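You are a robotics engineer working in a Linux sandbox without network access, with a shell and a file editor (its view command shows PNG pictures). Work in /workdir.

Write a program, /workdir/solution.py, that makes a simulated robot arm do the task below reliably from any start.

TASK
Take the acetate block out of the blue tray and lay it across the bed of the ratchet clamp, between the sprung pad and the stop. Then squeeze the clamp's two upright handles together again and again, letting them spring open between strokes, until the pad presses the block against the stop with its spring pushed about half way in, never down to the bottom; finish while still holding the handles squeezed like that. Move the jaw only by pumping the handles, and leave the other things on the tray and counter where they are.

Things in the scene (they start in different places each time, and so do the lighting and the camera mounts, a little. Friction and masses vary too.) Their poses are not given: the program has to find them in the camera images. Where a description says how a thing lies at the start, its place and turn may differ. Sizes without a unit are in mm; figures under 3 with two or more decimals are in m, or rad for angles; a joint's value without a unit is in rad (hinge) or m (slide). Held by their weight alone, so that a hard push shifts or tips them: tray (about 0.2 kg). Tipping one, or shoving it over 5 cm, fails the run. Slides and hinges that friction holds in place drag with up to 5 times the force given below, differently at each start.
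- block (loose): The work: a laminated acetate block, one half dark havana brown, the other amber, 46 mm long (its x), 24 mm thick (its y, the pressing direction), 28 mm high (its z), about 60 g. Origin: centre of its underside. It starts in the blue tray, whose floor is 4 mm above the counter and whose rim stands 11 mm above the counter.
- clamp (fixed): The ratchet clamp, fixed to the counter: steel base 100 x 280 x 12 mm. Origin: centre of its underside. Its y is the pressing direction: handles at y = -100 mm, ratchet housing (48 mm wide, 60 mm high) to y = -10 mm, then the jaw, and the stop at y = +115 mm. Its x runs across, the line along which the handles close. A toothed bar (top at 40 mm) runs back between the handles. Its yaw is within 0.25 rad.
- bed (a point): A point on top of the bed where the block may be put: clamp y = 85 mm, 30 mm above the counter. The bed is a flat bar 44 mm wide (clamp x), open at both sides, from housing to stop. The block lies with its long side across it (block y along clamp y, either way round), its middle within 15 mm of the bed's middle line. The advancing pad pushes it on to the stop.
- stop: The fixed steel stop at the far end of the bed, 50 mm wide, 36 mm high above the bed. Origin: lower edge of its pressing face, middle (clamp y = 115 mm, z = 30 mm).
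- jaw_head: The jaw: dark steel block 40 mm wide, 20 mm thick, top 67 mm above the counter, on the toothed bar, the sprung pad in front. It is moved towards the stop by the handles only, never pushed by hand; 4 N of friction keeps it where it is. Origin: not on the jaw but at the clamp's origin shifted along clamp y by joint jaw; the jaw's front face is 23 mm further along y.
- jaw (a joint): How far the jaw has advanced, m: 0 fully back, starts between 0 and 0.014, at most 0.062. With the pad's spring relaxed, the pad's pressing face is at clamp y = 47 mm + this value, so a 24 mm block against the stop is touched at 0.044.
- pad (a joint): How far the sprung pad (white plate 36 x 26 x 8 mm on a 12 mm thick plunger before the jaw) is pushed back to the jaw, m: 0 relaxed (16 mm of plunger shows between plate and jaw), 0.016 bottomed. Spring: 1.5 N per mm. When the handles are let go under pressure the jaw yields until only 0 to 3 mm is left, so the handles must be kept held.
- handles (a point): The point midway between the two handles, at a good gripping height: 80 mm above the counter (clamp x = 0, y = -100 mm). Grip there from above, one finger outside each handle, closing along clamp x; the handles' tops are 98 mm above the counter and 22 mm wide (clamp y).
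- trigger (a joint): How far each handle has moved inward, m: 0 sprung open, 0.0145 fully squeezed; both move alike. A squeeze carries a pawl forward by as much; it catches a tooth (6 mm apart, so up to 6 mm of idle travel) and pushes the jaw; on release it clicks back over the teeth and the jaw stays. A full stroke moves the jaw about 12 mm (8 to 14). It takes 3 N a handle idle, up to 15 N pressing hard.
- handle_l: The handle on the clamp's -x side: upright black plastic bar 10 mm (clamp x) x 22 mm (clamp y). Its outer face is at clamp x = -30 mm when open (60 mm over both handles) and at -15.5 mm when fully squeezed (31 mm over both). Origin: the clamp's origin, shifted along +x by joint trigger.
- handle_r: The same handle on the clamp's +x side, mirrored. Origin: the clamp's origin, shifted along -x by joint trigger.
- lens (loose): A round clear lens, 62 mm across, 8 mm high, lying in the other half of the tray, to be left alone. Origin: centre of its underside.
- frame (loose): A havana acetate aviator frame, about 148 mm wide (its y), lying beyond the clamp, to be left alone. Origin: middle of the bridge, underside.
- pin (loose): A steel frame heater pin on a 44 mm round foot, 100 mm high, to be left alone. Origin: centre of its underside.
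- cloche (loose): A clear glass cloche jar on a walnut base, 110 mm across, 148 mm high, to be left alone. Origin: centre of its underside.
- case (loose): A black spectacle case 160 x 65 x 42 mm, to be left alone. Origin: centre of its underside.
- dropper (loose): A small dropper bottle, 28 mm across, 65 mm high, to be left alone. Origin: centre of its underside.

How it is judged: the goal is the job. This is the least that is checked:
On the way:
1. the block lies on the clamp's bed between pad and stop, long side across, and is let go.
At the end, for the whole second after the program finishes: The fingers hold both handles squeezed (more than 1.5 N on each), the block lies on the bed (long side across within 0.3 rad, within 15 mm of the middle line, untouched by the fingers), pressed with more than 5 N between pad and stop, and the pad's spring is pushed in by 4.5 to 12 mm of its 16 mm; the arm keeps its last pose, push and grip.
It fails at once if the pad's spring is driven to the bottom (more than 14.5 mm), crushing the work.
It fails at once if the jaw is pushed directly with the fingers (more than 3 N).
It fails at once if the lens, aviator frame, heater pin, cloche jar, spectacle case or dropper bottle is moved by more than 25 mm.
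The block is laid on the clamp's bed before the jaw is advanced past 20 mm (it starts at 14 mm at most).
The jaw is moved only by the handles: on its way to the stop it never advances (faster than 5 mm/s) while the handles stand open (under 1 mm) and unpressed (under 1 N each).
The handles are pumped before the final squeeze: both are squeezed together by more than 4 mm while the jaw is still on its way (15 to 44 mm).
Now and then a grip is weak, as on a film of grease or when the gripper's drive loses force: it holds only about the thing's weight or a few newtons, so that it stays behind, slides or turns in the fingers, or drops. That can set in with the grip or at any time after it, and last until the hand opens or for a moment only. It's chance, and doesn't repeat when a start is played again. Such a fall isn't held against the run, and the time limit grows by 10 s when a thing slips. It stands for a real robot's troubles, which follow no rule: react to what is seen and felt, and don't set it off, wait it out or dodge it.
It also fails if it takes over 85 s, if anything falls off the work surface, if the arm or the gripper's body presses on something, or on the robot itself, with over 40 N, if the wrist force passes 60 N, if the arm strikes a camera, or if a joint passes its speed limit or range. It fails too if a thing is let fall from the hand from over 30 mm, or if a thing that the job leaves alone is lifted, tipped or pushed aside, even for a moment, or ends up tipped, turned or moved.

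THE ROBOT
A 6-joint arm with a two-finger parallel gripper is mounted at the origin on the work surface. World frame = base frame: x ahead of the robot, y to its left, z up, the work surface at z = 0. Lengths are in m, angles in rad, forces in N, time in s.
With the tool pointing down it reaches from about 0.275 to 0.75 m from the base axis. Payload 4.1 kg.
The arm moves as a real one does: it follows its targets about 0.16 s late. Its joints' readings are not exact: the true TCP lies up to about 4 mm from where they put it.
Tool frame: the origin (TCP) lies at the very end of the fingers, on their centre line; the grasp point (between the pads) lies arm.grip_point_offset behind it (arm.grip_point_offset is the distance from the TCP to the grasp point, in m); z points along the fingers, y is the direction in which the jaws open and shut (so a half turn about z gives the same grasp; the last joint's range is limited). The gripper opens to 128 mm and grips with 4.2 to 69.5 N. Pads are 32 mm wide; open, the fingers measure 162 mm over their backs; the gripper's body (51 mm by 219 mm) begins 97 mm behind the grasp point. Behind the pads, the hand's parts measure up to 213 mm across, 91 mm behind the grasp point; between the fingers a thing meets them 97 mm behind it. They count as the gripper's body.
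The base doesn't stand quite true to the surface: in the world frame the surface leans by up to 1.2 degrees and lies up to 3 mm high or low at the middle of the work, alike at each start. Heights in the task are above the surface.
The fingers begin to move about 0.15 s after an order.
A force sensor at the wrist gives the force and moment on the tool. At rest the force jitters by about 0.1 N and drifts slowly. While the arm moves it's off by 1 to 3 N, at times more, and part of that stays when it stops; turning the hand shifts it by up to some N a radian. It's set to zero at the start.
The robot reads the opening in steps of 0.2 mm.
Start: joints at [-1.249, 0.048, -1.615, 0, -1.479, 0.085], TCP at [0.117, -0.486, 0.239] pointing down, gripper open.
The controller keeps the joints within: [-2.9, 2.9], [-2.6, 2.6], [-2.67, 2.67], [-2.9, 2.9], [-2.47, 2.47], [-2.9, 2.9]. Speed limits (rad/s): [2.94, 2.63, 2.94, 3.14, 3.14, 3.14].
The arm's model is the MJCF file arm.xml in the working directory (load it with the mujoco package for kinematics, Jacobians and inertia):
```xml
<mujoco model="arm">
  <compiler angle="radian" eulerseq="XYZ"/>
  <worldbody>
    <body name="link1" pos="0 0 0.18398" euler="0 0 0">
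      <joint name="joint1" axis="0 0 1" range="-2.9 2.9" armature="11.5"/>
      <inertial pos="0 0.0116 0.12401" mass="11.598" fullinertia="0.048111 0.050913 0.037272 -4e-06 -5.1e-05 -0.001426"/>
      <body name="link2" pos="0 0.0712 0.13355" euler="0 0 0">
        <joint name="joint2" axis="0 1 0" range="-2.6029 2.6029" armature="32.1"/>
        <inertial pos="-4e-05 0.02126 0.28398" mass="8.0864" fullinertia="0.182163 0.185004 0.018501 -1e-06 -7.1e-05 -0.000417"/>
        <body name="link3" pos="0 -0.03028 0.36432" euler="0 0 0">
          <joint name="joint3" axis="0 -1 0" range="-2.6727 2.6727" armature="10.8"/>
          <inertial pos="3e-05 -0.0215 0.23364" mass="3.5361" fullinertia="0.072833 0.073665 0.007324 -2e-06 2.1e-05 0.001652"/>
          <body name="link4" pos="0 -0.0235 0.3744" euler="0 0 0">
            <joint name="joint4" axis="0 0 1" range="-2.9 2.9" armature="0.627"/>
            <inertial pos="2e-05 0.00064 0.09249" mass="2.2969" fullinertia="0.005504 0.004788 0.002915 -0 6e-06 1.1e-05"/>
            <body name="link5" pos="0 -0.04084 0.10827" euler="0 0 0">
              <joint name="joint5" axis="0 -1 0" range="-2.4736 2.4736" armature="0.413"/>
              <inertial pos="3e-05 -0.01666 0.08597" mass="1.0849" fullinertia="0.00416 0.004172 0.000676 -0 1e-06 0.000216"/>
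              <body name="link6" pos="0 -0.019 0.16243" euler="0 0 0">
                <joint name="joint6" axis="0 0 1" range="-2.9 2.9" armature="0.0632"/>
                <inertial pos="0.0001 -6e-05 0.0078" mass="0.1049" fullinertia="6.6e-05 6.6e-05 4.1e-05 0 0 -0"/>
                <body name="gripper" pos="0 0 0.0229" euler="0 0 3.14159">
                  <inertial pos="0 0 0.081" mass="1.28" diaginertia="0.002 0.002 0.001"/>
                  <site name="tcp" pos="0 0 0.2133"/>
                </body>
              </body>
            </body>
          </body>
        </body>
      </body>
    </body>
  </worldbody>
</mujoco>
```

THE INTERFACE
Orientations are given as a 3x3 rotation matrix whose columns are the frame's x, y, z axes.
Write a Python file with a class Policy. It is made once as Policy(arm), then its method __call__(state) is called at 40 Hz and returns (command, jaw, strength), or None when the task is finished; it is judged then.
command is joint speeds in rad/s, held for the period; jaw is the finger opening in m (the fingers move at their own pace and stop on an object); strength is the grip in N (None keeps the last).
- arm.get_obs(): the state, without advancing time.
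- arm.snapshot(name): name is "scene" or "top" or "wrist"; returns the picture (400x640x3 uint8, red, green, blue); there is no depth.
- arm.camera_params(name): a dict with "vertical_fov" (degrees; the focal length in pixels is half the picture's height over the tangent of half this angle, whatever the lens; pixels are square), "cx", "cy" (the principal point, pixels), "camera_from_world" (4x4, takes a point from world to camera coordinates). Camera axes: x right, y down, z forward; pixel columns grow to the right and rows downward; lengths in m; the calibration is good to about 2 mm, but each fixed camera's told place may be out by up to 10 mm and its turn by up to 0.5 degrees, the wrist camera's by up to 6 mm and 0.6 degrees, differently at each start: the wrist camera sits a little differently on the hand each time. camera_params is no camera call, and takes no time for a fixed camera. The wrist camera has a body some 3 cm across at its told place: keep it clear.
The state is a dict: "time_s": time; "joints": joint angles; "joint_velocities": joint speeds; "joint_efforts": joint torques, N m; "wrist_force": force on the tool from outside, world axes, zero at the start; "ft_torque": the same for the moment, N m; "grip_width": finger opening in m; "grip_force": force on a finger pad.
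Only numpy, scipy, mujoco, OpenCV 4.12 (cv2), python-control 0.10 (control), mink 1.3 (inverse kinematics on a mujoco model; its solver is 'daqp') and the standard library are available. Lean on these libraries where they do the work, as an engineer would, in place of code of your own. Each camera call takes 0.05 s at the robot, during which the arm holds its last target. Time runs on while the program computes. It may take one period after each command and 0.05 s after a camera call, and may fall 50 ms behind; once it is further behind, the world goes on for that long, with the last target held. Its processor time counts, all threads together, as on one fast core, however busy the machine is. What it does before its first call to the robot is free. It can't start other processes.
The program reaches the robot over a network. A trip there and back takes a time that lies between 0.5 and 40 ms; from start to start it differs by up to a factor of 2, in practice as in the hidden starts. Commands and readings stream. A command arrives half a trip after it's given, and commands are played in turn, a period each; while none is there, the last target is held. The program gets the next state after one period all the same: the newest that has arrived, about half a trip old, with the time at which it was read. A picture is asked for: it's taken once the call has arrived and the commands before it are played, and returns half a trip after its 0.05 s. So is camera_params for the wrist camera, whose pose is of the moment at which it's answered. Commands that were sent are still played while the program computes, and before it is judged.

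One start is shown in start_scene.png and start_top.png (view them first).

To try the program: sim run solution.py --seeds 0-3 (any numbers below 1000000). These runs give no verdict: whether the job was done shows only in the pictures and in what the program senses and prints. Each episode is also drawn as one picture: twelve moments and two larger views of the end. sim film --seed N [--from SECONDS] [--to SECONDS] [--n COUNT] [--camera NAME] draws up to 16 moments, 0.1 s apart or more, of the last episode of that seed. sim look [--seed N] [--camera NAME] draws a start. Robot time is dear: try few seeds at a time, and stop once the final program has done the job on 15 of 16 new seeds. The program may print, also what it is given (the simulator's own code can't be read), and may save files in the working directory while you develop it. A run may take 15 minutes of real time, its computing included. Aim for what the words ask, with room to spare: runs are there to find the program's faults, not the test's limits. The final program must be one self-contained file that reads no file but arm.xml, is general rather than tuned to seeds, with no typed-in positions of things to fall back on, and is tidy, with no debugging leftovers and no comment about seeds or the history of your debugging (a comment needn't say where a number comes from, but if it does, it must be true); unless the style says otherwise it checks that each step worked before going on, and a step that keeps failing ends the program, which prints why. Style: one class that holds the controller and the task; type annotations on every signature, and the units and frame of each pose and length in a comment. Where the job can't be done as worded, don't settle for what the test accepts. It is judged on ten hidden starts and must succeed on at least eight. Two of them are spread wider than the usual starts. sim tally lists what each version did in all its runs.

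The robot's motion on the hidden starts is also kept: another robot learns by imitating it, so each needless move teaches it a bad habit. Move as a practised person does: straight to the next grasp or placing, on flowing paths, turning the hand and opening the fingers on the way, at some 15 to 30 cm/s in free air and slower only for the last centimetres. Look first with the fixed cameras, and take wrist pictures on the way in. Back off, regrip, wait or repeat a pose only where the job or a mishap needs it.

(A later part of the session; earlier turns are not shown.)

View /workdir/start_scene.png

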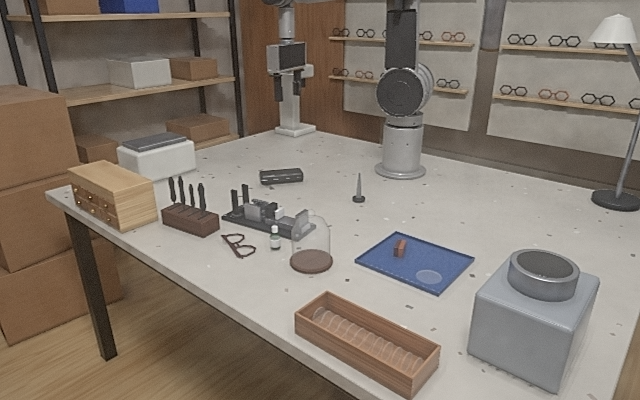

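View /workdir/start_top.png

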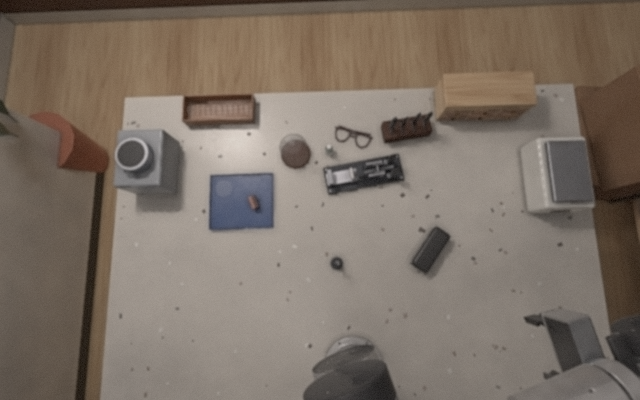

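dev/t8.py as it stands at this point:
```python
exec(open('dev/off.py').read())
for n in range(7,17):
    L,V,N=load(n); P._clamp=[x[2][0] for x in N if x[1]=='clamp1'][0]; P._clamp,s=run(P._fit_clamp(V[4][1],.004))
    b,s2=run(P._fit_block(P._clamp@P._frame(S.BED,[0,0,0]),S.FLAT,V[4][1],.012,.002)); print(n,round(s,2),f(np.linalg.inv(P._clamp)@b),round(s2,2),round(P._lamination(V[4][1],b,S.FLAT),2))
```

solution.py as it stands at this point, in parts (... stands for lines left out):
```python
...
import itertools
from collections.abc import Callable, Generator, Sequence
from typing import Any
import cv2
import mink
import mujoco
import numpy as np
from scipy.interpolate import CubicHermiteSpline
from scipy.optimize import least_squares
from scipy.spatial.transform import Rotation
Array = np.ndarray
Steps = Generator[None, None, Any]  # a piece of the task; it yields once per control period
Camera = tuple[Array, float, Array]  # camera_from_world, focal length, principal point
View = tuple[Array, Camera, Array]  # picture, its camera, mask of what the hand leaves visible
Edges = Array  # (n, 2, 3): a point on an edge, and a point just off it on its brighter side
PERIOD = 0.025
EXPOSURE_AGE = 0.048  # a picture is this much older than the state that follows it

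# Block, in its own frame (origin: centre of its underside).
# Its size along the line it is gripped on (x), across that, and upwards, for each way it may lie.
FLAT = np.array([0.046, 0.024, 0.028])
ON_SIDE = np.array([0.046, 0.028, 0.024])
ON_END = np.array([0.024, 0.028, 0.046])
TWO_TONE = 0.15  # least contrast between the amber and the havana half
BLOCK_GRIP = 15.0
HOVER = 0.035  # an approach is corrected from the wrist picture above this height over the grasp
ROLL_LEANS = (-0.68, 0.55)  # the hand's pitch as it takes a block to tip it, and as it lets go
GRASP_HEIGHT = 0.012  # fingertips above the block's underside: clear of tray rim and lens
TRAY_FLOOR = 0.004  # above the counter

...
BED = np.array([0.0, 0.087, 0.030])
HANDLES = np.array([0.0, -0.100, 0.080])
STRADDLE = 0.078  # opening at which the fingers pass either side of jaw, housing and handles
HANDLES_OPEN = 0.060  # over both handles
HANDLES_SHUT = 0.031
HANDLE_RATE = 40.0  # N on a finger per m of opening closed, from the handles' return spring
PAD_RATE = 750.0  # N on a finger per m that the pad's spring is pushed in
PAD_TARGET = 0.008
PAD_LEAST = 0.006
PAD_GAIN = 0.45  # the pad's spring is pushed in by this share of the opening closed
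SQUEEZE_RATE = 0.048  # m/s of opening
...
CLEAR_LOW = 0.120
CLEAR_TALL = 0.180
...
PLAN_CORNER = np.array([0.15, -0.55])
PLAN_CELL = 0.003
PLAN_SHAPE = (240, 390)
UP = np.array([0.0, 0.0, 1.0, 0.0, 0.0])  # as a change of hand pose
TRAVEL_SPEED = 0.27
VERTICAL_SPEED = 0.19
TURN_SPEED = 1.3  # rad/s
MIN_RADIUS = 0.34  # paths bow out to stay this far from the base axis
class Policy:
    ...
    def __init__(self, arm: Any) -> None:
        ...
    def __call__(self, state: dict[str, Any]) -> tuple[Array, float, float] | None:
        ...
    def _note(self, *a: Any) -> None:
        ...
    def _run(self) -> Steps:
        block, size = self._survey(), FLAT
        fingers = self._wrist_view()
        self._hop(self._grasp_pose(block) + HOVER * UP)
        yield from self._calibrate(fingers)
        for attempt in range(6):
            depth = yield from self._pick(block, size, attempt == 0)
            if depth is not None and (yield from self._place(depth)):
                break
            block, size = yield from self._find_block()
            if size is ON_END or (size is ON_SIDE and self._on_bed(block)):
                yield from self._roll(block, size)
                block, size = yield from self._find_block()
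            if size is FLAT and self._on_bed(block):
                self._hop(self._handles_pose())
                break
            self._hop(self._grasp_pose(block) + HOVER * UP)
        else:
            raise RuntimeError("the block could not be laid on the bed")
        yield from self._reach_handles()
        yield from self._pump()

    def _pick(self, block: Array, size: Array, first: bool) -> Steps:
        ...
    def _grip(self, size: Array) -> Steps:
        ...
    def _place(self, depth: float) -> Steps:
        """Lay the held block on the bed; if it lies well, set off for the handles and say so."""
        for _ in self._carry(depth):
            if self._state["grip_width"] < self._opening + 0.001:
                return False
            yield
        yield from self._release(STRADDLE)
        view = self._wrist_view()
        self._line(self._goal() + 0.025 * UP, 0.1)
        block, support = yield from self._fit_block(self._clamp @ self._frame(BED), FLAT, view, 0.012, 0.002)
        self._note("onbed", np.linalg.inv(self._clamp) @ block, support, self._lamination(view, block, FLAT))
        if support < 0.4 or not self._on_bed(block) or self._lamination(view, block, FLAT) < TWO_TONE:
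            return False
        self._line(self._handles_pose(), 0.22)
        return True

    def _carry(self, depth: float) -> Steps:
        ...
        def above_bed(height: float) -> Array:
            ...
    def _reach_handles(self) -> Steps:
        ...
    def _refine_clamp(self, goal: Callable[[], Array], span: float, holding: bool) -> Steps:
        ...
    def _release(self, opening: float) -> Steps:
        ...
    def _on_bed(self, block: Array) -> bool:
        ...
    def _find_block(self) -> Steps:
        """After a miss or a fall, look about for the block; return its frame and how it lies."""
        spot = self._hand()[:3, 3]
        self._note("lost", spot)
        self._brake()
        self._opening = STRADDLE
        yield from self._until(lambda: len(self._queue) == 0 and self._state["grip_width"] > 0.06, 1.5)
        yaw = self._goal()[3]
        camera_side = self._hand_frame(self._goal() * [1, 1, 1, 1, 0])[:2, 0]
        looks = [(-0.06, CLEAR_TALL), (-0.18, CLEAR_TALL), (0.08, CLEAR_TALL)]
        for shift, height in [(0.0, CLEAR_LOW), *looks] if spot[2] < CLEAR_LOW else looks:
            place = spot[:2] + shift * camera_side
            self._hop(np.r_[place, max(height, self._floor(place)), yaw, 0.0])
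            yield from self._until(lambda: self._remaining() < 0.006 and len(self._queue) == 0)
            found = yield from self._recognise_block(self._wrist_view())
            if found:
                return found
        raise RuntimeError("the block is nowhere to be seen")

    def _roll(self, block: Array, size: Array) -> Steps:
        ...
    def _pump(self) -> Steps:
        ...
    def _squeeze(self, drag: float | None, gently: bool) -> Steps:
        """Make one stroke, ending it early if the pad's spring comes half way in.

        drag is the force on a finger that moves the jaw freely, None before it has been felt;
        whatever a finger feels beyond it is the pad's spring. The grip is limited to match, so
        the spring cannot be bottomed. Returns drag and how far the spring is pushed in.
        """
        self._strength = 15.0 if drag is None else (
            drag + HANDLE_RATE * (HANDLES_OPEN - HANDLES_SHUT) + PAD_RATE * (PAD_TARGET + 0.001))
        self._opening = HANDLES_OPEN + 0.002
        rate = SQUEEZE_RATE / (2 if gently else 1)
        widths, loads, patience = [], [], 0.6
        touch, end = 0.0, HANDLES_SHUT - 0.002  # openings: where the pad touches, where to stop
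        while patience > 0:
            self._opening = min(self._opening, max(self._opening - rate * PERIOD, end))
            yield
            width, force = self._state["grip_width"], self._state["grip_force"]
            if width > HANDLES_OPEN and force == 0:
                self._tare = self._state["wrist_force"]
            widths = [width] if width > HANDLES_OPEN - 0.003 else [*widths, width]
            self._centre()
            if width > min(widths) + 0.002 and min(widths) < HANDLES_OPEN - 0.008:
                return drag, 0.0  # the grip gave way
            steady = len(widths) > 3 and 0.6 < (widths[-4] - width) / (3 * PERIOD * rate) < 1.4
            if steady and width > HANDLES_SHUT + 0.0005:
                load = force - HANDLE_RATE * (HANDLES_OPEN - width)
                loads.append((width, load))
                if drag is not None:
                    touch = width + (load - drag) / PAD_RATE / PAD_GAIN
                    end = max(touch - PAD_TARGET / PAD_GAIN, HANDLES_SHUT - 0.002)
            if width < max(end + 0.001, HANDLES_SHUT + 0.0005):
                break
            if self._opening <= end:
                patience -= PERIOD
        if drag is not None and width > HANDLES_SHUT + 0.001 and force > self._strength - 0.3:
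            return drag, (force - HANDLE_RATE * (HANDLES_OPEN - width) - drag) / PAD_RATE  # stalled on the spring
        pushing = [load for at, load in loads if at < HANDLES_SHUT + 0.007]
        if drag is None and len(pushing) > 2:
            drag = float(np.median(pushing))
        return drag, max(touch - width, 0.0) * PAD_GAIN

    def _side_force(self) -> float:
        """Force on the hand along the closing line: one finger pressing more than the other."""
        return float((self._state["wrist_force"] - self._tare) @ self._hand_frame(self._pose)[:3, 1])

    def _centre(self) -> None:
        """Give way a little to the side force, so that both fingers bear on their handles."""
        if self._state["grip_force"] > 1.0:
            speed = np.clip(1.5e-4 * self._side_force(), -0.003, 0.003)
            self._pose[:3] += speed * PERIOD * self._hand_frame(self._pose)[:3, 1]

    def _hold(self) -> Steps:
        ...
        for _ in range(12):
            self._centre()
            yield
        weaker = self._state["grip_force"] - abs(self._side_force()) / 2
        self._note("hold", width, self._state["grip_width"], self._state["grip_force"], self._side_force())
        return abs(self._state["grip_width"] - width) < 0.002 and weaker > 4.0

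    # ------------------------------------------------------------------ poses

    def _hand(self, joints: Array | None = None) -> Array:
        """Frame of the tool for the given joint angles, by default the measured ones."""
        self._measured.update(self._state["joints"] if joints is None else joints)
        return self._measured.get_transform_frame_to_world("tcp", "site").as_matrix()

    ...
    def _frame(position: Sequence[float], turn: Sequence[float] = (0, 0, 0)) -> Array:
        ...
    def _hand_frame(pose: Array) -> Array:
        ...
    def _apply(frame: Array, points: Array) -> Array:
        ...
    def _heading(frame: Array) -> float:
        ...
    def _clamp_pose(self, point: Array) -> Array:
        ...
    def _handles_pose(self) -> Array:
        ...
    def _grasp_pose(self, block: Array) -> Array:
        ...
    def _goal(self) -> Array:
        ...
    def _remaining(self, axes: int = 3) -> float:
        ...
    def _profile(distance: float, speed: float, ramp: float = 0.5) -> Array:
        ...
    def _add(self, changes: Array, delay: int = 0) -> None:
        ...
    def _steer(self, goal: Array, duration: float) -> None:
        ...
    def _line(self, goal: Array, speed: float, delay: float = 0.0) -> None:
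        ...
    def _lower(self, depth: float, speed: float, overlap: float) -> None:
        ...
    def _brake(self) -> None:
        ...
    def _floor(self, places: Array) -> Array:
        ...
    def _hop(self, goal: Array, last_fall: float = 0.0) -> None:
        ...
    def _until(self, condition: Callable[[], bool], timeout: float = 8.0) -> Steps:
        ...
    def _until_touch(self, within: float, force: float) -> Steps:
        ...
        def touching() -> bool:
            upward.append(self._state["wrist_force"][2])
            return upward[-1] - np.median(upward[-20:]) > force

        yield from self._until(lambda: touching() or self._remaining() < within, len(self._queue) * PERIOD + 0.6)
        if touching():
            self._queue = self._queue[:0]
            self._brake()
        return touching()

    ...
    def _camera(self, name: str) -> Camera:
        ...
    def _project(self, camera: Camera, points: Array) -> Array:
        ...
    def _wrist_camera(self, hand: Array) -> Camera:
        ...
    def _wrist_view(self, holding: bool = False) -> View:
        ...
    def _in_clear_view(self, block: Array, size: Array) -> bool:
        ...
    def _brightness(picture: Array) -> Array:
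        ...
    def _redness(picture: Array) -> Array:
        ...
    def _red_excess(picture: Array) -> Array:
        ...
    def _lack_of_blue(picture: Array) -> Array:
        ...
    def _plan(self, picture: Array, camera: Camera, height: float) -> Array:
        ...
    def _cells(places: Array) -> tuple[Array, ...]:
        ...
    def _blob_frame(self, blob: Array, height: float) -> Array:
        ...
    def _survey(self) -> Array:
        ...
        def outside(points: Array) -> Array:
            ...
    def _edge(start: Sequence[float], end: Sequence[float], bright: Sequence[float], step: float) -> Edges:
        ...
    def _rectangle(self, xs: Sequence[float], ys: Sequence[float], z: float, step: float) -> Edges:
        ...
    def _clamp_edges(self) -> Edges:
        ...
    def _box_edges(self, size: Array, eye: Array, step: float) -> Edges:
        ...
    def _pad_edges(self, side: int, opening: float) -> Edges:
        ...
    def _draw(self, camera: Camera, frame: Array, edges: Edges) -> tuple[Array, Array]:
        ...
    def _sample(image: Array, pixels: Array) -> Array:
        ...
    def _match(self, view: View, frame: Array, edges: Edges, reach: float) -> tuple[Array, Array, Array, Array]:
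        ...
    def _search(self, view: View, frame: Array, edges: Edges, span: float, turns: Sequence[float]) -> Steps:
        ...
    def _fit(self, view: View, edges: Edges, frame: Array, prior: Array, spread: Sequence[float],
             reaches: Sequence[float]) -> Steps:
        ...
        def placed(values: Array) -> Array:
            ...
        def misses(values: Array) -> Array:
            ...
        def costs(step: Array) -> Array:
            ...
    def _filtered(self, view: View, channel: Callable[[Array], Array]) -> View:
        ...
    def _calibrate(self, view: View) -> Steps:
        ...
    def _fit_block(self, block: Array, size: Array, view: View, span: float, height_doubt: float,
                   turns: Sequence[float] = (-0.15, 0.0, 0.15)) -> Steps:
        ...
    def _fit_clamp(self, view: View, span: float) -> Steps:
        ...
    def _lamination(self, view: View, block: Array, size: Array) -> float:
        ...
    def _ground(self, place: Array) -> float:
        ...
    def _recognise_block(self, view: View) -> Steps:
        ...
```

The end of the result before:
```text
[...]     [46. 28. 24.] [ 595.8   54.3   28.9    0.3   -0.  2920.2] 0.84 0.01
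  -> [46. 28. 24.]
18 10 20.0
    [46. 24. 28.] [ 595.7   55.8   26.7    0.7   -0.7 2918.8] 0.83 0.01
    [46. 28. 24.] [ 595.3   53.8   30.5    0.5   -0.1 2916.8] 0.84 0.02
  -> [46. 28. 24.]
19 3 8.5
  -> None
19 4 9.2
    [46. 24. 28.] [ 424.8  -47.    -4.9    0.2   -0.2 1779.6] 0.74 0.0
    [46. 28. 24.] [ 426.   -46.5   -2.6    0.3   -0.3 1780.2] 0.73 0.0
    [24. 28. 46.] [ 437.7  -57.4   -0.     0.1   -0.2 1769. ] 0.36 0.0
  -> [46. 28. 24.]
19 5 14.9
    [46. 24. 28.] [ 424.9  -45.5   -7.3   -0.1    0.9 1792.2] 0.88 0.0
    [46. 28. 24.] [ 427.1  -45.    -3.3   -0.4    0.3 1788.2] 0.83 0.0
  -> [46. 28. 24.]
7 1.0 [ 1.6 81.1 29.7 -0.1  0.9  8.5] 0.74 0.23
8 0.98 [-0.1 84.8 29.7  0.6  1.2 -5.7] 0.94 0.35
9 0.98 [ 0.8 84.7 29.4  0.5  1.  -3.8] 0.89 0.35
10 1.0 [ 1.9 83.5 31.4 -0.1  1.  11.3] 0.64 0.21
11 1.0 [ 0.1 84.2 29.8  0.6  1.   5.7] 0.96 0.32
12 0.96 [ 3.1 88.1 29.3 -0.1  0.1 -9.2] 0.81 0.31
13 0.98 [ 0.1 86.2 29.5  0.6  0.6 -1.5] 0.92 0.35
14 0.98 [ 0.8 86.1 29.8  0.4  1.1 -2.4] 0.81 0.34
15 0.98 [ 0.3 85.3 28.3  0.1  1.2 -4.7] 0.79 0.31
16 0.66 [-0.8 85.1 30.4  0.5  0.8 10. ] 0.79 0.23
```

```bash
cd /workdir; cat > dev/edit6.py <<'E'
exec(open('dev/ed.py').read())
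rep("TWO_TONE = 0.15 ","TWO_TONE = 0.11 ")
rep('''            if size is ON_END or (size is ON_SIDE and self._on_bed(block)):
                yield from self._roll(block, size)
                block, size = yield from self._find_block()
''','''            for _ in range(2):  # a block on its side is first taken to the bed, where there is room
                if size is ON_END or (size is ON_SIDE and self._on_bed(block)):
                    yield from self._roll(block, size)
                    block, size = yield from self._find_block()
''')
save()
E
python dev/edit6.py
cat > dev/drop.py <<'E'
    def __call__(s,st):
        r=Log.__call__(s,st)
        if r is None: return r
        v,j,F=r; t=st['time_s']; tags=[n[1] for n in s.notes]
        if not hasattr(s,'td') and 'gripped' in tags and COND: s.td=t; s._note('DROP',s._hand()[:3,3])
        if hasattr(s,'td') and t<s.td+.2: j=.049
        if not hasattr(s,'tw') and tags.count('stroke')>=3 and st['grip_force']>WEAK and .034<st['grip_width']<.046: s.tw=t; s._note('WEAK')
        if hasattr(s,'tw') and t<s.tw+DUR: F=4.2
        return v,j,F
E
mk(){ (cat solution.py dev/logger.py; echo "Log=Policy"; echo "class Policy(Log):"; sed "s/COND/$1/;s/WEAK and/$2 and/;s/DUR/$3/" dev/drop.py) > dev/rund.py; }
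mk 'True' 11 .3; sim run dev/rund.py --seeds 10-10 
mk 's._remaining(2)<.2 and s._pose[2]>.1' 11 1.0; sim run dev/rund.py --seeds 11-11
mk "'clamp1' in tags and s._hand()[2,3]<.095" 6 .15; sim run dev/rund.py --seeds 13-13
```

```text
seed 10: ran (19.37 s)
  peaks (forces smoothed over 0.04 s; joint_speed as a share of its limit): {'wrist_N': 27.64, 'joint_speed': 0.28}
  printed:
    0.26 calib [-3.8  3.2  3.2 -3.8 -4.3 -3.3] 1.0
    3.62 block1 [ 536.4  275.7    1.4    0.7    0.2 1351.9] 0.75 [-0.0041 -0.0012]
    4.31 block2 [ 537.7  276.3   -0.5    0.6    0.4 1318.4] 0.9524
    5.13 gripped True 0.046 15.0067
    5.13 DROP [0.538  0.2765 0.012 ]
    7.15 clamp1 [ 556.5  -89.9    1.1  -10.3  -12.9 -179. ] 0.9898 [ 0.0055 -0.0066]
    7.71 clamp2 [ 557.3  -87.5    0.5   -9.6  -17.5 -166.7] 1.0 [0.0009 0.0024]
    8.13 contact True [ 0.5701 -0.0018  0.0483] [ 0.571  -0.0013  0.0422 -3.3082  0.    ]
    8.60 onbed [-0.3 86.1 28.5  0.4  0.7  2.4] 1.0 0.277
    9.87 clamp2 [ 555.3  -88.9    0.   -12.9  -16.  -166.1] 0.9664 [-0.002  -0.0014]
    10.94 stroke 8.7605 0.0 0.0309 10.9015
    12.12 stroke 8.7605 0.0003 0.0309 10.6731
    13.29 stroke 8.7605 0.0003 0.0309 10.43
    14.47 stroke 8.7605 0.0003 0.0309 10.3475
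    15.64 stroke 8.7605 0.001 0.0309 10.8357
    16.62 WEAK
    16.67 stroke 8.7605 0.0 0.0427 3.4952
    17.72 stroke 8.7605 0.0077 0.0396 15.1302
    18.02 hold 0.0396 0.0392 15.2985 1.6162
    18.07 final [ 555.3  -88.9    0.   -12.9  -16.  -166.1] 0.0392 15.2993
    data/r20_30303.pkl
seed 10 drawn, picture: /workdir/pics/film_20_10.png
1 run
seed 11: ran (27.62 s, 0.05 s of it while the program computed)
  peaks (forces smoothed over 0.04 s; joint_speed as a share of its limit): {'wrist_N': 20.57, 'joint_speed': 0.32}
  printed:
    0.30 calib [ 1.3  4.8  2.3 -3.5  2.   3.1] 0.9773
    3.27 block1 [ 502.7  176.6    7.7    0.7    0.1 1563.8] 0.8452 [ 0.0142 -0.0012]
    3.96 block2 [ 503.4  175.8   -0.5    0.1    0.8 1536.3] 0.8571
    4.78 gripped True 0.046 15.0074
    5.66 DROP [0.5045 0.1578 0.1051]
    6.13 lost [0.5043 0.085  0.1435]
    7.62 hyp [0.046 0.024 0.028] [  496.4   131.      2.     -0.6     0.6 -2919.1] 0.881 0.2643
    7.82 block1 [  496.8   130.3     2.     -1.2     1.2 -2915.4] 0.8571 [ 0.0004 -0.0007]
    8.95 block2 [  497.7   129.1    -0.8    -1.9     1.3 -2927.6] 0.9643
    10.57 gripped True 0.046 12.5645
    12.11 clamp1 [ 473.7 -135.2   -0.8    6.3   -2.3 -235.7] 0.6064 [-0.0055 -0.01  ]
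    12.65 clamp2 [ 474.5 -131.5   -2.7    2.    -9.9 -229.6] 0.9531 [0.0008 0.0037]
    13.60 contact True [ 0.4943 -0.0468  0.0392] [ 0.4939 -0.0468  0.0399 -3.3712  0.    ]
    14.07 onbed [ 0.4 88.  29.2  0.1  0.8  9.1] 0.7164 0.3295
    15.33 clamp2 [ 473.3 -132.7   -0.3    3.4  -13.3 -227.9] 0.8908 [-0.0012 -0.0013]
    16.41 stroke 8.75 0.0 0.0309 11.202
    17.58 stroke 8.75 0.0004 0.0309 10.868
    18.76 stroke 8.75 0.0004 0.0309 10.4766
    19.93 stroke 8.75 0.0003 0.0309 10.3848
    21.11 stroke 8.75 0.0003 0.0309 10.6393
    22.28 stroke 8.75 0.001 0.0309 11.0164
    23.26 WEAK
    23.28 stroke 8.75 0.0 0.0425 2.9836
    24.28 stroke 8.75 0.0113 0.0493 17.6184
    24.58 hold 0.0493 0.0472 2.2622 0.9766
    25.96 stroke 8.75 0.0077 0.0394 15.3457
    26.26 hold 0.0394 0.0385 9.3456 -2.3461
    26.32 final [ 473.3 -132.7   -0.3    3.4  -13.3 -227.9] 0.0387 9.1183
    data/r21_31251.pkl
seed 11 drawn, picture: /workdir/pics/film_21_11.png
1 run
seed 13: ran (17.68 s)
  peaks (forces smoothed over 0.04 s; joint_speed as a share of its limit): {'wrist_N': 45.66, 'joint_speed': 0.28}
  printed:
    0.26 calib [ 2.6  1.5 -3.2 -2.2  1.5  2.2] 1.0
    3.80 block1 [ 476.4  271.3   -0.8    1.     0.  3063.4] 0.7024 [-0.0069 -0.007 ]
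    4.29 block2 [ 475.4  267.8   -2.6    1.7   -0.2 3060.3] 0.7976
    5.09 gripped True 0.046 15.0101
    7.00 clamp1 [ 639.3  -36.8    2.4  -17.3  -11.9 -111.7] 1.0 [ 0.0012 -0.0018]
    7.38 DROP [0.6471 0.052  0.094 ]
    7.53 clamp2 [ 638.8  -36.5    2.   -17.9  -13.1 -110.7] 1.0 [-0.0005  0.0003]
    7.81 lost [0.6483 0.0512 0.0622]
    9.12 hyp [0.046 0.024 0.028] [ 655.3   61.7   31.7    0.2   -0.1 3048.5] 0.6667 0.257
    9.35 hyp [0.046 0.028 0.024] [ 653.5   75.2   37.8    0.     0.3 3089.1] 0.4222 0.0465
    9.88 hyp [0.024 0.028 0.046] [  662.4    62.     34.6    -0.2     0.  -1523.4] 0.2222 0.3191
    11.34 clamp2 [ 636.3  -36.6   -1.8  -22.5  -11.9 -109.6] 0.9697 [-0.0025 -0.0001]
    12.49 stroke 8.7422 0.0 0.0309 10.4886
    13.67 stroke 8.7422 0.0004 0.0309 10.6295
    14.84 stroke 8.7422 0.0004 0.0309 10.4752
    15.74 WEAK
    16.02 stroke 8.7422 0.0079 0.0316 9.9969
    16.32 hold 0.0316 0.0309 10.9106 0.1877
    16.38 final [ 636.3  -36.6   -1.8  -22.5  -11.9 -109.6] 0.0309 10.8552
    data/r22_456.pkl
seed 13 drawn, picture: /workdir/pics/film_22_13.png
1 run
```

```bash
cd /workdir; python - <<'E'
exec(open('dev/off.py').read())
for n,a,b in((22,7.35,8.2),(22,15.6,16.1),(21,23.2,24.4),(21,25.7,26.3)):
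    L,V,N=load(n); print(n)
    for l in L:
        if a<l['time_s']<b: print(f"{l['time_s']:.3f} {l['jaw']*1e3:.1f} {l['grip_width']*1e3:.1f} {l['grip_force']:.1f}",*((l['wrist_force'],round(l['tcp'][2]*1e3,1),round(l['pose'][2]*1e3,1)) if a<8 else ()),end='\n' if a<8 else ' | ')
E
```

```text
22
7.408 42.0 46.0 15.0 [ 0.1  0.1 -0.8] 91.7 81.1
7.433 42.0 46.0 15.0 [-0.1  0.  -0.8] 89.8 78.9
7.458 42.0 46.0 15.0 [-0.3  0.4 -0.2] 88.1 76.7
7.483 42.0 46.0 15.0 [-0.   0.3 -0. ] 86.7 74.5
7.508 42.0 46.0 15.0 [-0.1  0.3  0.1] 85.4 72.3
7.533 42.0 46.0 15.0 [-0.  -0.1  0.3] 84.3 70.0
7.558 42.0 46.7 0.0 [-0.1 -0.1  0.5] 83.0 67.8
7.583 42.0 47.7 0.0 [ 0.2 -0.2  0.6] 81.7 65.5
7.608 42.0 48.1 0.0 [ 0.1 -0.1  0.8] 80.2 63.2
7.633 42.0 48.6 0.0 [0.2 0.  0.7] 78.6 60.9
7.658 42.0 48.6 0.0 [0.4 0.4 1. ] 76.7 58.7
7.683 42.0 48.9 0.0 [0.4 0.8 0.5] 74.6 56.6
7.708 42.0 48.1 0.0 [0.7 1.  0.4] 72.3 54.7
7.733 42.0 45.8 0.0 [1.  0.5 0.4] 69.8 52.9
7.758 42.0 44.1 0.0 [0.8 0.3 0.9] 67.3 51.3
7.783 42.0 43.4 0.0 [0.8 0.4 0.7] 64.7 49.9
7.808 78.0 42.7 0.0 [0.4 1.  0.1] 62.2 54.0
7.833 78.0 42.5 0.4 [0.4 0.7 0.3] 59.7 58.1
7.858 78.0 42.2 27.4 [ 6.5  0.4 55.7] 58.4 62.2
7.883 78.0 42.2 31.5 [12.9 -2.3 61. ] 57.6 62.2
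7.908 78.0 42.2 18.0 [10.9 -1.2 33.9] 57.4 62.2
7.933 78.0 42.2 10.4 [ 6.7 -0.  19.9] 57.7 62.2
7.958 78.0 42.0 7.3 [ 4.1  0.8 14.5] 58.1 62.2
7.983 78.0 43.0 3.4 [1.6 0.3 7. ] 58.6 62.2
8.008 78.0 45.5 0.1 [-0.1  0.3  0.1] 58.9 62.2
8.033 78.0 49.3 0.1 [-0.2  0.3  0.4] 59.3 62.2
8.058 78.0 53.6 0.0 [-0.1  0.1  0.3] 59.7 62.2
8.083 78.0 58.3 0.0 [-0.1  0.1  0. ] 60.0 62.2
8.108 78.0 63.5 0.0 [0.1 0.3 0.2] 60.3 62.2
8.133 78.0 68.4 0.0 [0.3 0.2 0.2] 60.6 62.3
8.158 78.0 72.5 0.0 [0.4 0.2 0.3] 60.8 62.5
8.183 78.0 74.6 0.0 [0.2 0.4 0.1] 61.0 62.8
22
15.617 39.2 49.8 2.7 | 15.642 38.0 48.6 2.8 | 15.667 36.8 47.4 2.8 | 15.692 35.6 46.3 2.9 | 15.717 34.4 44.8 3.0 | 15.742 33.2 43.7 6.7 | 15.767 32.0 44.6 3.8 | 15.792 30.8 44.4 4.2 | 15.817 29.6 44.4 4.1 | 15.842 29.0 44.4 4.1 | 15.867 29.0 44.4 4.1 | 15.892 29.0 44.4 4.1 | 15.917 29.0 41.3 12.1 | 15.942 29.0 37.8 9.5 | 15.967 29.0 35.2 10.0 | 15.992 29.0 33.0 9.9 | 16.017 30.6 31.6 10.0 | 16.042 30.6 30.7 15.9 | 16.067 30.6 30.7 16.5 | 16.092 30.6 30.7 16.5 | 21
23.208 32.0 42.7 10.9 | 23.233 30.8 41.5 10.8 | 23.258 29.6 40.4 11.2 | 23.283 64.0 42.5 3.0 | 23.308 64.0 42.7 3.4 | 23.333 64.0 42.0 4.4 | 23.358 64.0 42.2 4.1 | 23.383 64.0 42.2 4.2 | 23.408 64.0 42.2 4.2 | 23.433 64.0 42.2 4.2 | 23.458 64.0 43.2 1.6 | 23.483 64.0 45.8 1.1 | 23.508 64.0 49.6 0.6 | 23.533 64.0 53.8 0.2 | 23.558 60.8 58.1 1.0 | 23.583 59.6 60.4 1.4 | 23.608 58.4 61.8 0.0 | 23.633 57.2 62.8 0.0 | 23.658 56.0 63.2 0.0 | 23.683 54.8 63.5 0.0 | 23.708 53.6 63.7 0.0 | 23.733 52.4 63.0 0.0 | 23.758 51.2 61.8 0.0 | 23.783 50.0 60.7 2.7 | 23.808 48.8 59.2 2.4 | 23.833 47.6 58.1 2.1 | 23.858 46.4 56.9 2.4 | 23.883 45.2 55.7 2.6 | 23.908 44.0 54.5 2.8 | 23.933 42.8 54.0 4.3 | 23.958 41.6 54.0 4.2 | 23.983 40.4 54.0 4.2 | 24.008 39.2 54.0 4.2 | 24.033 38.0 54.0 4.2 | 24.058 36.8 54.0 4.2 | 24.083 35.6 54.0 4.2 | 24.108 34.4 54.0 4.2 | 24.133 33.2 54.0 4.2 | 24.158 32.0 54.0 4.2 | 24.183 30.8 54.0 4.2 | 24.208 29.6 54.0 4.2 | 24.233 29.0 54.0 4.2 | 24.258 29.0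 54.0 4.2 | 24.283 48.3 49.3 17.6 | 24.308 48.3 43.2 15.6 | 24.333 48.3 39.2 16.7 | 24.358 48.3 36.8 16.6 | 24.383 48.3 35.9 16.5 | 21
25.708 39.8 45.1 2.9 | 25.733 39.2 44.6 3.6 | 25.758 38.6 43.9 5.3 | 25.783 38.0 43.4 7.1 | 25.808 37.4 42.7 9.0 | 25.833 36.8 42.2 10.8 | 25.858 36.2 41.8 12.9 | 25.883 36.2 41.1 14.6 | 25.908 36.2 40.6 14.8 | 25.933 36.2 39.9 15.1 | 25.958 38.4 39.4 15.3 | 25.983 38.4 38.7 15.6 | 26.008 38.4 38.2 15.8 | 26.033 38.4 37.5 16.0 | 26.058 38.4 37.3 16.1 | 26.083 38.4 37.1 16.2 | 26.108 38.4 36.8 16.2 | 26.133 38.4 37.3 12.9 | 26.158 38.4 38.0 11.2 | 26.183 38.4 38.2 10.5 | 26.208 38.4 38.5 9.9 | 26.233 38.4 38.5 9.6 | 26.258 38.4 38.5 9.3 |
```

```bash
cd /workdir; cat > dev/edit7.py <<'E'
exec(open('dev/ed.py').read())
rep('''        for _ in self._carry(depth):
            if self._state["grip_width"] < self._opening + 0.001:
                return False
''','''        empty = 0  # periods for which the pads have felt nothing
        for _ in self._carry(depth):
            empty = empty + 1 if self._state["grip_force"] < 0.05 else 0
            if empty > 2 or self._state["grip_width"] < self._opening + 0.001:
                return False
''')
rep('''        self._brake()
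        self._opening = STRADDLE
''','''        self._brake()
        self._add(np.outer(self._profile(0.02, 0.2, 0.1), 0.02 * UP))  # off a block that fell below
        self._opening = STRADDLE
''')
between("        widths, loads, patience = [], [], 0.6","    def _side_force",'''        past = []  # time, opening and load on a finger, since the handles began to close
        pushing = []  # loads in the last part of the stroke, where the pawl has surely caught
        touch, end = 0.0, HANDLES_SHUT - 0.002  # openings: where the pad touches, where to stop
        patience = 0.6
        yield from self._ramp_to_handles(rate)
''')
between("        yield from self._ramp_to_handles(rate)\n","    def _side_force",'''        while patience > 0:
            self._opening = min(self._opening, max(self._opening - rate * PERIOD, end))
            patience -= PERIOD * (self._opening <= end)
            yield
            self._centre()
            time, width = self._state["time_s"], self._state["grip_width"]
            load = self._state["grip_force"] - HANDLE_RATE * (HANDLES_OPEN - width)
            if width > HANDLES_OPEN - 0.008 and not past:
                continue
            past.append((time, width, load))
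            if len(past) < 3:
                continue
            speed = (past[-3][1] - width) / max(time - past[-3][0], PERIOD)
            if speed > rate + 0.03 or load < max(entry[2] for entry in past) - 2.0:
                return drag, 0.0  # the grip gave way or lurched, so the stroke tells nothing
            if speed > 0.5 * rate and width > HANDLES_SHUT + 0.0005:
                if width < HANDLES_SHUT + 0.007:
                    pushing.append(load)
                if drag is not None:
                    touch = width + (load - drag) / PAD_RATE / PAD_GAIN
                    end = max(touch - PAD_TARGET / PAD_GAIN, HANDLES_SHUT - 0.002)
            if width < max(end + 0.001, HANDLES_SHUT + 0.0005):
                if drag is None and len(pushing) > 2:
                    drag = float(np.median(pushing))
                return drag, max(touch - width, 0.0) * PAD_GAIN
        return drag, 0.0 if drag is None else max(load - drag, 0.0) / PAD_RATE  # the fingers stalled

''')
between('''        if self._state["grip_force"] > 1.0:\n''',"    # ------------------------------------------------------------------ poses",'''        if self._state["grip_force"] == 0:
            self._tare = self._state["wrist_force"]
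        speed = np.clip(1.5e-4 * self._side_force(), -0.003, 0.003)
        self._pose[:3] += speed * PERIOD * self._hand_frame(self._pose)[:3, 1]

    def _hold(self) -> Steps:
        """Lock the fingers where they come to rest; return whether both handles stay firmly held."""
        width = self._state["grip_width"]
        for tick in range(14):
            if tick == 6:
                self._opening = max(self._opening, self._state["grip_width"] - 0.001)
            self._centre()
            yield
        force = self._state["grip_force"]
        self._note("hold", width, self._state["grip_width"], self._state["grip_force"], self._side_force())
        return (-0.004 < self._state["grip_width"] - width < 0.001 and force > PAD_RATE * PAD_TARGET + 1.0
                and force - abs(self._side_force()) / 2 > 4.0)

''')
save()
E
python dev/edit7.py; sed -n '/def _pump/,/def _side_force/p' solution.py
sed -i 's/j=.049/j=.0475/; s/t<s.td+.2/t<s.td+.25/' dev/drop.py
mk(){ (cat solution.py dev/logger.py; echo "Log=Policy"; echo "class Policy(Log):"; sed "s/COND/$1/;s/WEAK and/$2 and/;s/DUR/$3/" dev/drop.py) > dev/rund.py; }
mk "'clamp1' in tags and s._hand()[2,3]<.095" 6 .15; sim run dev/rund.py --seeds 13-13
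mk 's._hand()[2,3]>.016' 11 1.0; sim run dev/rund.py --seeds 11-11
mk 's._remaining(2)<.22 and s._pose[2]>.13' 11 .1; sim run dev/rund.py --seeds 7-7
```

```text
    def _pump(self) -> Steps:
        """Pump the handles until the pad's spring is half in, and keep them held there."""
        drag, pressed = None, 0.0
        for _ in range(20):
            before = pressed
            drag, pressed = yield from self._squeeze(drag, before > 0.003)
            self._note("stroke", drag, pressed, self._state["grip_width"], self._state["grip_force"])
            no_gain = min(pressed, before) > PAD_LEAST  # the jaw yields as much as a stroke adds
            if (pressed > PAD_TARGET - 0.001 or no_gain) and (yield from self._hold()):
                return
            self._opening = HANDLES_OPEN + 0.004
            if not (yield from self._until(lambda: self._state["grip_width"] > HANDLES_OPEN - 0.006, 1.5)):
                raise RuntimeError("the fingers do not open")
        raise RuntimeError("pumping does not bring the pad to press on the block")

    def _squeeze(self, drag: float | None, gently: bool) -> Steps:
        """Make one stroke, ending it early if the pad's spring comes half way in.

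        drag is the force on a finger that moves the jaw freely, None before it has been felt;
        whatever a finger feels beyond it is the pad's spring. The grip is limited to match, so
        the spring cannot be bottomed. Returns drag and how far the spring is pushed in.
        """
        self._strength = 15.0 if drag is None else (
            drag + HANDLE_RATE * (HANDLES_OPEN - HANDLES_SHUT) + PAD_RATE * (PAD_TARGET + 0.001))
        self._opening = HANDLES_OPEN + 0.002
        rate = SQUEEZE_RATE / (2 if gently else 1)
        past = []  # time, opening and load on a finger, since the handles began to close
        pushing = []  # loads in the last part of the stroke, where the pawl has surely caught
        touch, end = 0.0, HANDLES_SHUT - 0.002  # openings: where the pad touches, where to stop
        patience = 0.6
        while patience > 0:
            self._opening = min(self._opening, max(self._opening - rate * PERIOD, end))
            patience -= PERIOD * (self._opening <= end)
            yield
            self._centre()
            time, width = self._state["time_s"], self._state["grip_width"]
            load = self._state["grip_force"] - HANDLE_RATE * (HANDLES_OPEN - width)
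            if width > HANDLES_OPEN - 0.008 and not past:
                continue
            past.append((time, width, load))
            if len(past) < 3:
                continue
            speed = (past[-3][1] - width) / max(time - past[-3][0], PERIOD)
            if speed > rate + 0.03 or load < max(entry[2] for entry in past) - 2.0:
                return drag, 0.0  # the grip gave way or lurched, so the stroke tells nothing
            if speed > 0.5 * rate and width > HANDLES_SHUT + 0.0005:
                if width < HANDLES_SHUT + 0.007:
                    pushing.append(load)
                if drag is not None:
                    touch = width + (load - drag) / PAD_RATE / PAD_GAIN
                    end = max(touch - PAD_TARGET / PAD_GAIN, HANDLES_SHUT - 0.002)
            if width < max(end + 0.001, HANDLES_SHUT + 0.0005):
                if drag is None and len(pushing) > 2:
                    drag = float(np.median(pushing))
                return drag, max(touch - width, 0.0) * PAD_GAIN
        return drag, 0.0 if drag is None else max(load - drag, 0.0) / PAD_RATE  # the fingers stalled

    def _side_force(self) -> float:
seed 13: stopped at 42.57 s: the force at the wrist passed 60 N (42.57 s, 0.06 s of it while the program computed)
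  peaks (forces smoothed over 0.04 s; joint_speed as a share of its limit): {'wrist_N': 61.0, 'joint_speed': 0.78}
  printed:
    0.32 calib [ 2.6  1.5 -3.2 -2.2  1.6  2.2] 1.0
    3.86 block1 [ 476.2  268.8   -1.7    0.5   -0.2 3061.5] 0.8571 [-0.0071 -0.0094]
    4.38 block2 [ 475.3  267.6   -2.3    1.2   -0.1 3056.3] 0.7857
    5.15 gripped True 0.046 15.0099
    7.06 clamp1 [ 639.3  -36.8    2.4  -15.6  -12.3 -111.9] 1.0 [0.0014 0.0007]
    7.44 DROP [0.6471 0.0504 0.094 ]
    7.59 clamp2 [ 638.8  -36.1    1.9  -15.8  -12.7 -111.4] 1.0 [-0.0005  0.0006]
    7.67 lost [0.6487 0.0512 0.0803]
    8.68 hyp [0.046 0.024 0.028] [ 633.7   77.2   21.5   -0.2   -0.3 2967. ] 0.4524 0.0344
    8.91 hyp [0.046 0.028 0.024] [ 633.    74.1   25.7   -0.1    0.2 2964.8] 0.4444 0.0943
    9.43 hyp [0.024 0.028 0.046] [ 640.6   77.9   15.5    0.     0.5 2261.3] 0.2778 0.1837
    9.66 hyp [0.046 0.024 0.028] [ 792.4   -1.1   -0.3    0.1    0.  1542.9] 0.1667 0.1681
    9.88 hyp [0.046 0.028 0.024] [ 789.2   -4.3    5.9    0.     0.  1534.9] 0.2889 0.1768
    10.41 hyp [0.024 0.028 0.046] [ 791.3   19.5    0.    -0.3    0.1 2494.5] 0.1889 0.0371
    11.43 hyp [0.046 0.024 0.028] [ 634.3   67.7   30.7    0.2   -0.5 2955.2] 0.6429 0.245
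    11.65 hyp [0.046 0.028 0.024] [ 634.6   69.5   36.1    0.5   -0.7 2977.6] 0.6556 0.2051
    12.18 hyp [0.024 0.028 0.046] [ 635.4   66.9   26.     0.8   -1.3 1404.4] 0.6 0.2355
    12.37 block1 [ 634.2   67.3   29.7    0.7   -1.4 2949.6] 0.6548 [-0.0001 -0.0004]
    13.43 block2 [ 636.    66.8   43.2    0.    -1.3 3067.9] 0.7143
    15.23 gripped False 0.03 2.314
    15.23 lost [0.6368 0.0667 0.0678]
    16.44 hyp [0.046 0.024 0.028] [ 634.3   73.5   26.8    0.4   -0.4 3010. ] 0.5595 0.1189
    16.67 hyp [0.046 0.028 0.024] [ 631.    76.3   16.    -0.2    0.2 3022.6] 0.4778 0.1572
    17.19 hyp [0.024 0.028 0.046] [ 641.1   78.6   13.5    0.4    0.5 2109.6] 0.2778 0.2824
    17.43 block1 [ 636.    68.7   38.4    1.5   -0.2 3069.9] 0.6548 [ 0.0017 -0.0048]
    18.02 block2 [ 635.2   70.5   33.7    1.7   -0.1 3025.3] 0.6071
    19.49 gripped False 0.03 2.4662
    19.49 lost [0.6363 0.0703 0.0679]
    20.71 hyp [0.046 0.024 0.028] [ 634.5   68.    30.3    0.1    0.  2953.1] 0.5595 0.1887
    20.93 hyp [0.046 0.028 0.024] [ 634.5   72.3   14.9    0.2   -0.4 2964.4] 0.3667 0.1794
    21.46 hyp [0.024 0.028 0.046] [ 640.8   75.    16.3    0.1    0.1 2323. ] 0.2333 0.1238
    21.70 block1 [ 635.    70.2   35.3    0.6   -0.2 3026.3] 0.5952 [0.0005 0.0022]
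    22.26 block2 [ 635.4   69.5   37.9    1.1   -0.2 3025.3] 0.6429
    23.83 gripped False 0.03 2.423
    23.83 lost [0.6369 0.0693 0.0678]
    25.04 hyp [0.046 0.024 0.028] [ 635.4   70.4   35.2    0.3   -0.3 3028.6] 0.6071 0.1257
    25.27 hyp [0.046 0.028 0.024] [ 634.8   68.7   37.6    0.3    0.2 2985.4] 0.7222 0.1516
    25.79 hyp [0.024 0.028 0.046] [ 640.9   71.5   33.7   -0.2    0.2 2213.2] 0.2556 0.2113
    26.03 block1 [ 634.7   66.7   35.4    0.    -0.5 2969. ] 0.619 [-0.0006 -0.0037]
    26.57 block2 [ 635.8   68.5   38.5   -0.1   -0.3 3059.3] 0.631
    28.18 gripped False 0.03 2.3281
    28.18 lost [0.6383 0.0685 0.0678]
    29.39 hyp [0.046 0.024 0.028] [ 634.7   73.3   27.8    0.2   -0.4 3007.4] 0.631 0.1174
    29.62 hyp [0.046 0.028 0.024] [ 634.2   72.5   14.    -0.    -0.4 2970.6] 0.3667 0.1838
    30.14 hyp [0.024 0.028 0.046] [ 639.7   77.5   14.9    0.5    0.1 2268.5] 0.2111 0.18
    30.38 block1 [ 635.1   71.2   32.6    0.2   -0.7 3021.9] 0.6429 [ 0.0004 -0.0021]
    30.96 block2 [ 635.8   69.5   37.5    0.8   -0.7 3044. ] 0.6905
    32.53 gripped False 0.03 2.3652
    32.53 lost [0.638  0.0695 0.0678]
    33.75 hyp [0.046 0.024 0.028] [ 634.6   73.3   28.1    0.5   -0.4 3001. ] 0.5833 0.0729
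    33.98 hyp [0.046 0.028 0.024] [ 632.7   73.1   22.    -0.2    0.1 2864.6] 0.2778 0.1529
    34.50 hyp [0.024 0.028 0.046] [ 641.1   77.2   16.3    0.3    0.4 2125.6] 0.2667 0.2479
    34.73 hyp [0.046 0.024 0.028] [ 792.8   -2.1   -1.3    0.2   -0.2 1546.4] 0.25 0.1742
    34.95 hyp [0.046 0.028 0.024] [ 792.3   -2.    -0.3    0.1   -0.2 1532.3] 0.2667 0.1742
    35.48 hyp [0.024 0.028 0.046] [793.3   9.4  -0.3  -0.1  -0.1  70.7] 0.2778 0.1855
    36.49 hyp [0.046 0.024 0.028] [ 634.4   67.7   29.2    1.    -0.3 2958.6] 0.6786 0.2564
    36.67 hyp [0.046 0.028 0.024] [ 634.8   69.8   32.8    0.8   -0.3 2961.8] 0.6222 0.19
    37.14 hyp [0.024 0.028 0.046] [  628.4    68.9    24.9    -0.3    -0.5 -1727.8] 0.7778 0.2622
    40.02 gripped True 0.0231 17.3647
seed 13 drawn, picture: /workdir/pics/film_23_13.png
1 run
seed 11: ran (50.63 s)
  peaks (forces smoothed over 0.04 s; joint_speed as a share of its limit): {'wrist_N': 26.19, 'joint_speed': 0.56}
  printed:
    0.25 calib [ 1.3  4.8  2.3 -3.5  2.   3.1] 0.9545
    3.22 block1 [ 502.8  176.4    8.6    0.7    0.1 1563.2] 0.8095 [ 0.0142 -0.0014]
    3.88 block2 [ 503.2  175.7   -1.     0.1    0.7 1532.7] 0.7976
    4.73 gripped True 0.046 15.0058
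    5.11 DROP [0.5014 0.1748 0.0166]
    5.33 lost [0.5033 0.1751 0.0516]
    6.28 hyp [0.046 0.024 0.028] [ 494.4  186.4    1.8    0.1    0.1 1534.7] 0.7262 0.5042
    6.45 hyp [0.046 0.028 0.024] [ 493.   186.4    5.     0.1    0.1 1536.7] 0.6778 0.7786
    6.92 hyp [0.024 0.028 0.046] [502.5 178.6  -8.7   0.3  -0.5 -29.3] 0.7667 0.3157
    9.97 gripped True 0.0238 14.8139
    11.82 lost [0.5022 0.1805 0.0355]
    13.39 hyp [0.046 0.024 0.028] [ 498.7  195.4   -3.3   -0.2    0.4 1516.4] 0.5714 0.3346
    13.62 hyp [0.046 0.028 0.024] [ 498.3  195.6   -0.2   -0.2    0.1 1534.3] 0.5222 0.3413
    14.14 hyp [0.024 0.028 0.046] [ 502.8  193.     8.7   -0.    -0.2 1748.5] 0.3778 0.2988
    14.38 block1 [ 498.7  195.7   -6.6    0.1    0.7 1546.6] 0.6071 [0.0001 0.0003]
    15.93 block2 [ 492.8  202.2   -6.3   -0.1    0.7 1559.3] 0.661
    18.16 gripped False 0.03 0.0
    18.16 lost [0.493  0.2023 0.006 ]
    19.77 hyp [0.046 0.024 0.028] [ 497.5  190.6    3.8   -0.5    0.5 1559.4] 0.369 0.2819
    20.00 hyp [0.046 0.028 0.024] [ 498.7  190.4    4.2   -0.4    0.4 1568.9] 0.4 0.3132
    20.52 hyp [0.024 0.028 0.046] [ 497.5  199.8    7.     0.4   -0.4 1502.9] 0.4222 0.0868
    21.59 hyp [0.046 0.024 0.028] [ 500.9  191.1    3.8   -0.5    0.6 1584.7] 0.4524 0.3502
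    21.82 hyp [0.046 0.028 0.024] [ 499.3  191.     3.5   -0.3    0.5 1595.3] 0.3889 0.2322
    22.29 hyp [0.024 0.028 0.046] [501.1 198.8   0.8  -0.2  -0.1 -14.1] 0.9444 0.3459
    25.62 gripped True 0.0241 14.403
    28.77 lost [0.5013 0.1989 0.0184]
    30.28 hyp [0.046 0.024 0.028] [ 502.   198.7    1.7   -0.9   -0.4 1567.4] 0.8333 0.3332
    30.48 block1 [ 502.5  199.1    0.9   -1.8   -0.7 1564.1] 0.8095 [0.0004 0.0003]
    32.08 block2 [ 502.4  199.2   -0.2   -2.3   -0.2 1532.5] 0.7619
    33.66 gripped True 0.046 13.4418
    35.77 clamp1 [ 473.4 -133.6   -0.3   -2.    -2.5 -239.2] 0.6238 [-0.0058 -0.0082]
    36.38 clamp2 [ 474.5 -131.3   -2.5   -3.5   -9.6 -228.1] 1.0 [0.0011 0.0024]
    37.12 contact True [ 0.4948 -0.0465  0.0408] [ 0.4938 -0.0463  0.0397 -3.3697  0.    ]
    37.59 onbed [ 0.8 87.7 29.8  0.   0.7  5.1] 0.7619 0.3309
    38.86 clamp2 [ 472.3 -136.3   -0.9   -9.5  -10.4 -226.1] 0.871 [-0.0022 -0.005 ]
    40.01 stroke 8.7562 0.0 0.0309 11.0192
    41.18 stroke 8.7562 0.0004 0.0309 10.7065
    42.36 stroke 8.7562 0.0004 0.0309 10.2752
    43.53 stroke 8.7562 0.0003 0.0309 10.1933
    44.71 stroke 8.7562 0.0003 0.0309 10.3287
    45.88 stroke 8.7562 0.001 0.0309 10.8216
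    46.86 WEAK
    46.88 stroke 8.7562 0.0 0.0425 3.0191
    47.93 stroke 8.7562 0.0 0.0392 16.685
    48.91 stroke 8.7562 0.0081 0.0392 15.6803
    49.26 hold 0.0392 0.0356 16.5187 -0.7377
    49.33 final [ 472.3 -136.3   -0.9   -9.5  -10.4 -226.1] 0.0356 16.5188
    data/r23_2875.pkl
seed 11 drawn, picture: /workdir/pics/film_24_11.png
1 run
seed 7: ran (41.62 s)
  peaks (forces smoothed over 0.04 s; joint_speed as a share of its limit): {'wrist_N': 53.22, 'joint_speed': 0.49}
  printed:
    0.26 calib [-1.8  1.4 -2.  -4.5 -1.6 -4.9] 1.0
    4.14 block1 [ 513.4  348.6   -0.9    0.     0.  1244.5] 0.8554 [0.0058 0.0007]
    4.53 block2 [ 513.9  348.8   -2.2    0.     0.1 1255.8] 0.9762
    5.43 gripped True 0.046 15.0053
    6.61 DROP [0.5419 0.2671 0.1431]
    6.83 lost [0.557  0.2087 0.1438]
    8.47 hyp [0.046 0.024 0.028] [  583.8   139.4    -3.8    -1.1     0.2 -2558. ] 0.881 0.0026
    8.64 hyp [0.046 0.028 0.024] [  583.3   139.7    -3.     -0.6    -0.7 -2550.9] 0.8111 0.0037
    9.41 block1 [  584.    137.5    -4.6    -1.3    -1.3 -2537.7] 0.9778 [ 0.0007 -0.0021]
    10.12 block2 [  582.6   139.7    -3.2    -1.3    -1.3 -2546.4] 0.8111
    12.38 gripped False 0.0517 24.1024
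    12.38 lost [0.5786 0.1371 0.0106]
    13.81 hyp [0.046 0.024 0.028] [  578.1   141.2    -5.5    -1.1     0.3 -2584.1] 0.881 0.0161
    13.98 hyp [0.046 0.028 0.024] [  579.1   139.5    -2.2    -0.5    -0.2 -2590.8] 0.8444 0.0204
    14.18 block1 [  579.2   139.5    -2.2    -0.9    -0.2 -2597.4] 0.8333 [0. 0.]
    14.99 block2 [  579.6   139.9    -3.2    -0.9    -0.1 -2600.8] 0.8222
    16.62 gripped True 0.0481 19.6549
    17.85 clamp1 [ 576.   -31.     0.5   -5.7   -7.3 -228.3] 0.8953 [-0.0028 -0.0038]
    18.52 clamp2 [ 575.7  -31.2   -1.4   -7.2  -11.9 -226.4] 0.95 [-0.0003 -0.0002]
    19.37 contact True [0.5954 0.054  0.0407] [ 0.5947  0.0539  0.0407 -3.368   0.    ]
    19.83 onbed [  1.3  92.   28.    0.1   0.8 -82.7] 0.7262 0.0136
    19.83 lost [0.5948 0.0539 0.0405]
    21.07 hyp [0.046 0.024 0.028] [ 596.6   58.9   26.5    1.1   -0.9 2836.5] 0.8095 0.004
    21.25 hyp [0.046 0.028 0.024] [ 595.9   56.7   30.5    1.2   -0.2 2824.1] 0.8333 0.0122
    23.70 gripped True 0.046 14.8964
    26.25 lost [0.5959 0.0554 0.0534]
    27.77 hyp [0.046 0.024 0.028] [ 594.5   53.8   29.2   -0.    -0.  2864.9] 0.7857 0.2644
    29.23 clamp2 [ 573.7  -30.4   -0.6  -10.4  -13.1 -224.7] 0.9688 [-0.002   0.0008]
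    30.27 stroke 8.7527 0.0 0.0309 11.0696
    31.45 stroke 8.7527 0.0004 0.0309 10.7766
    32.62 stroke 8.7527 0.0004 0.0309 10.6099
    33.80 stroke 8.7527 0.0004 0.0309 11.1016
    34.98 stroke 8.7527 0.0004 0.0309 11.1942
    36.15 stroke 8.7527 0.001 0.0309 11.07
    37.12 WEAK
    37.15 stroke 8.7527 0.0 0.0422 3.0891
    38.10 stroke 8.7527 0.0076 0.0404 15.2217
    38.45 hold 0.0404 0.0361 16.4348 -0.1382
    39.90 stroke 8.7527 0.0077 0.0394 15.3529
    40.25 hold 0.0394 0.0373 16.0182 0.0611
    40.32 final [ 573.7  -30.4   -0.6  -10.4  -13.1 -224.7] 0.0373 16.0171
    data/r24_4876.pkl
seed 7 drawn, picture: /workdir/pics/film_25_7.png
1 run
```

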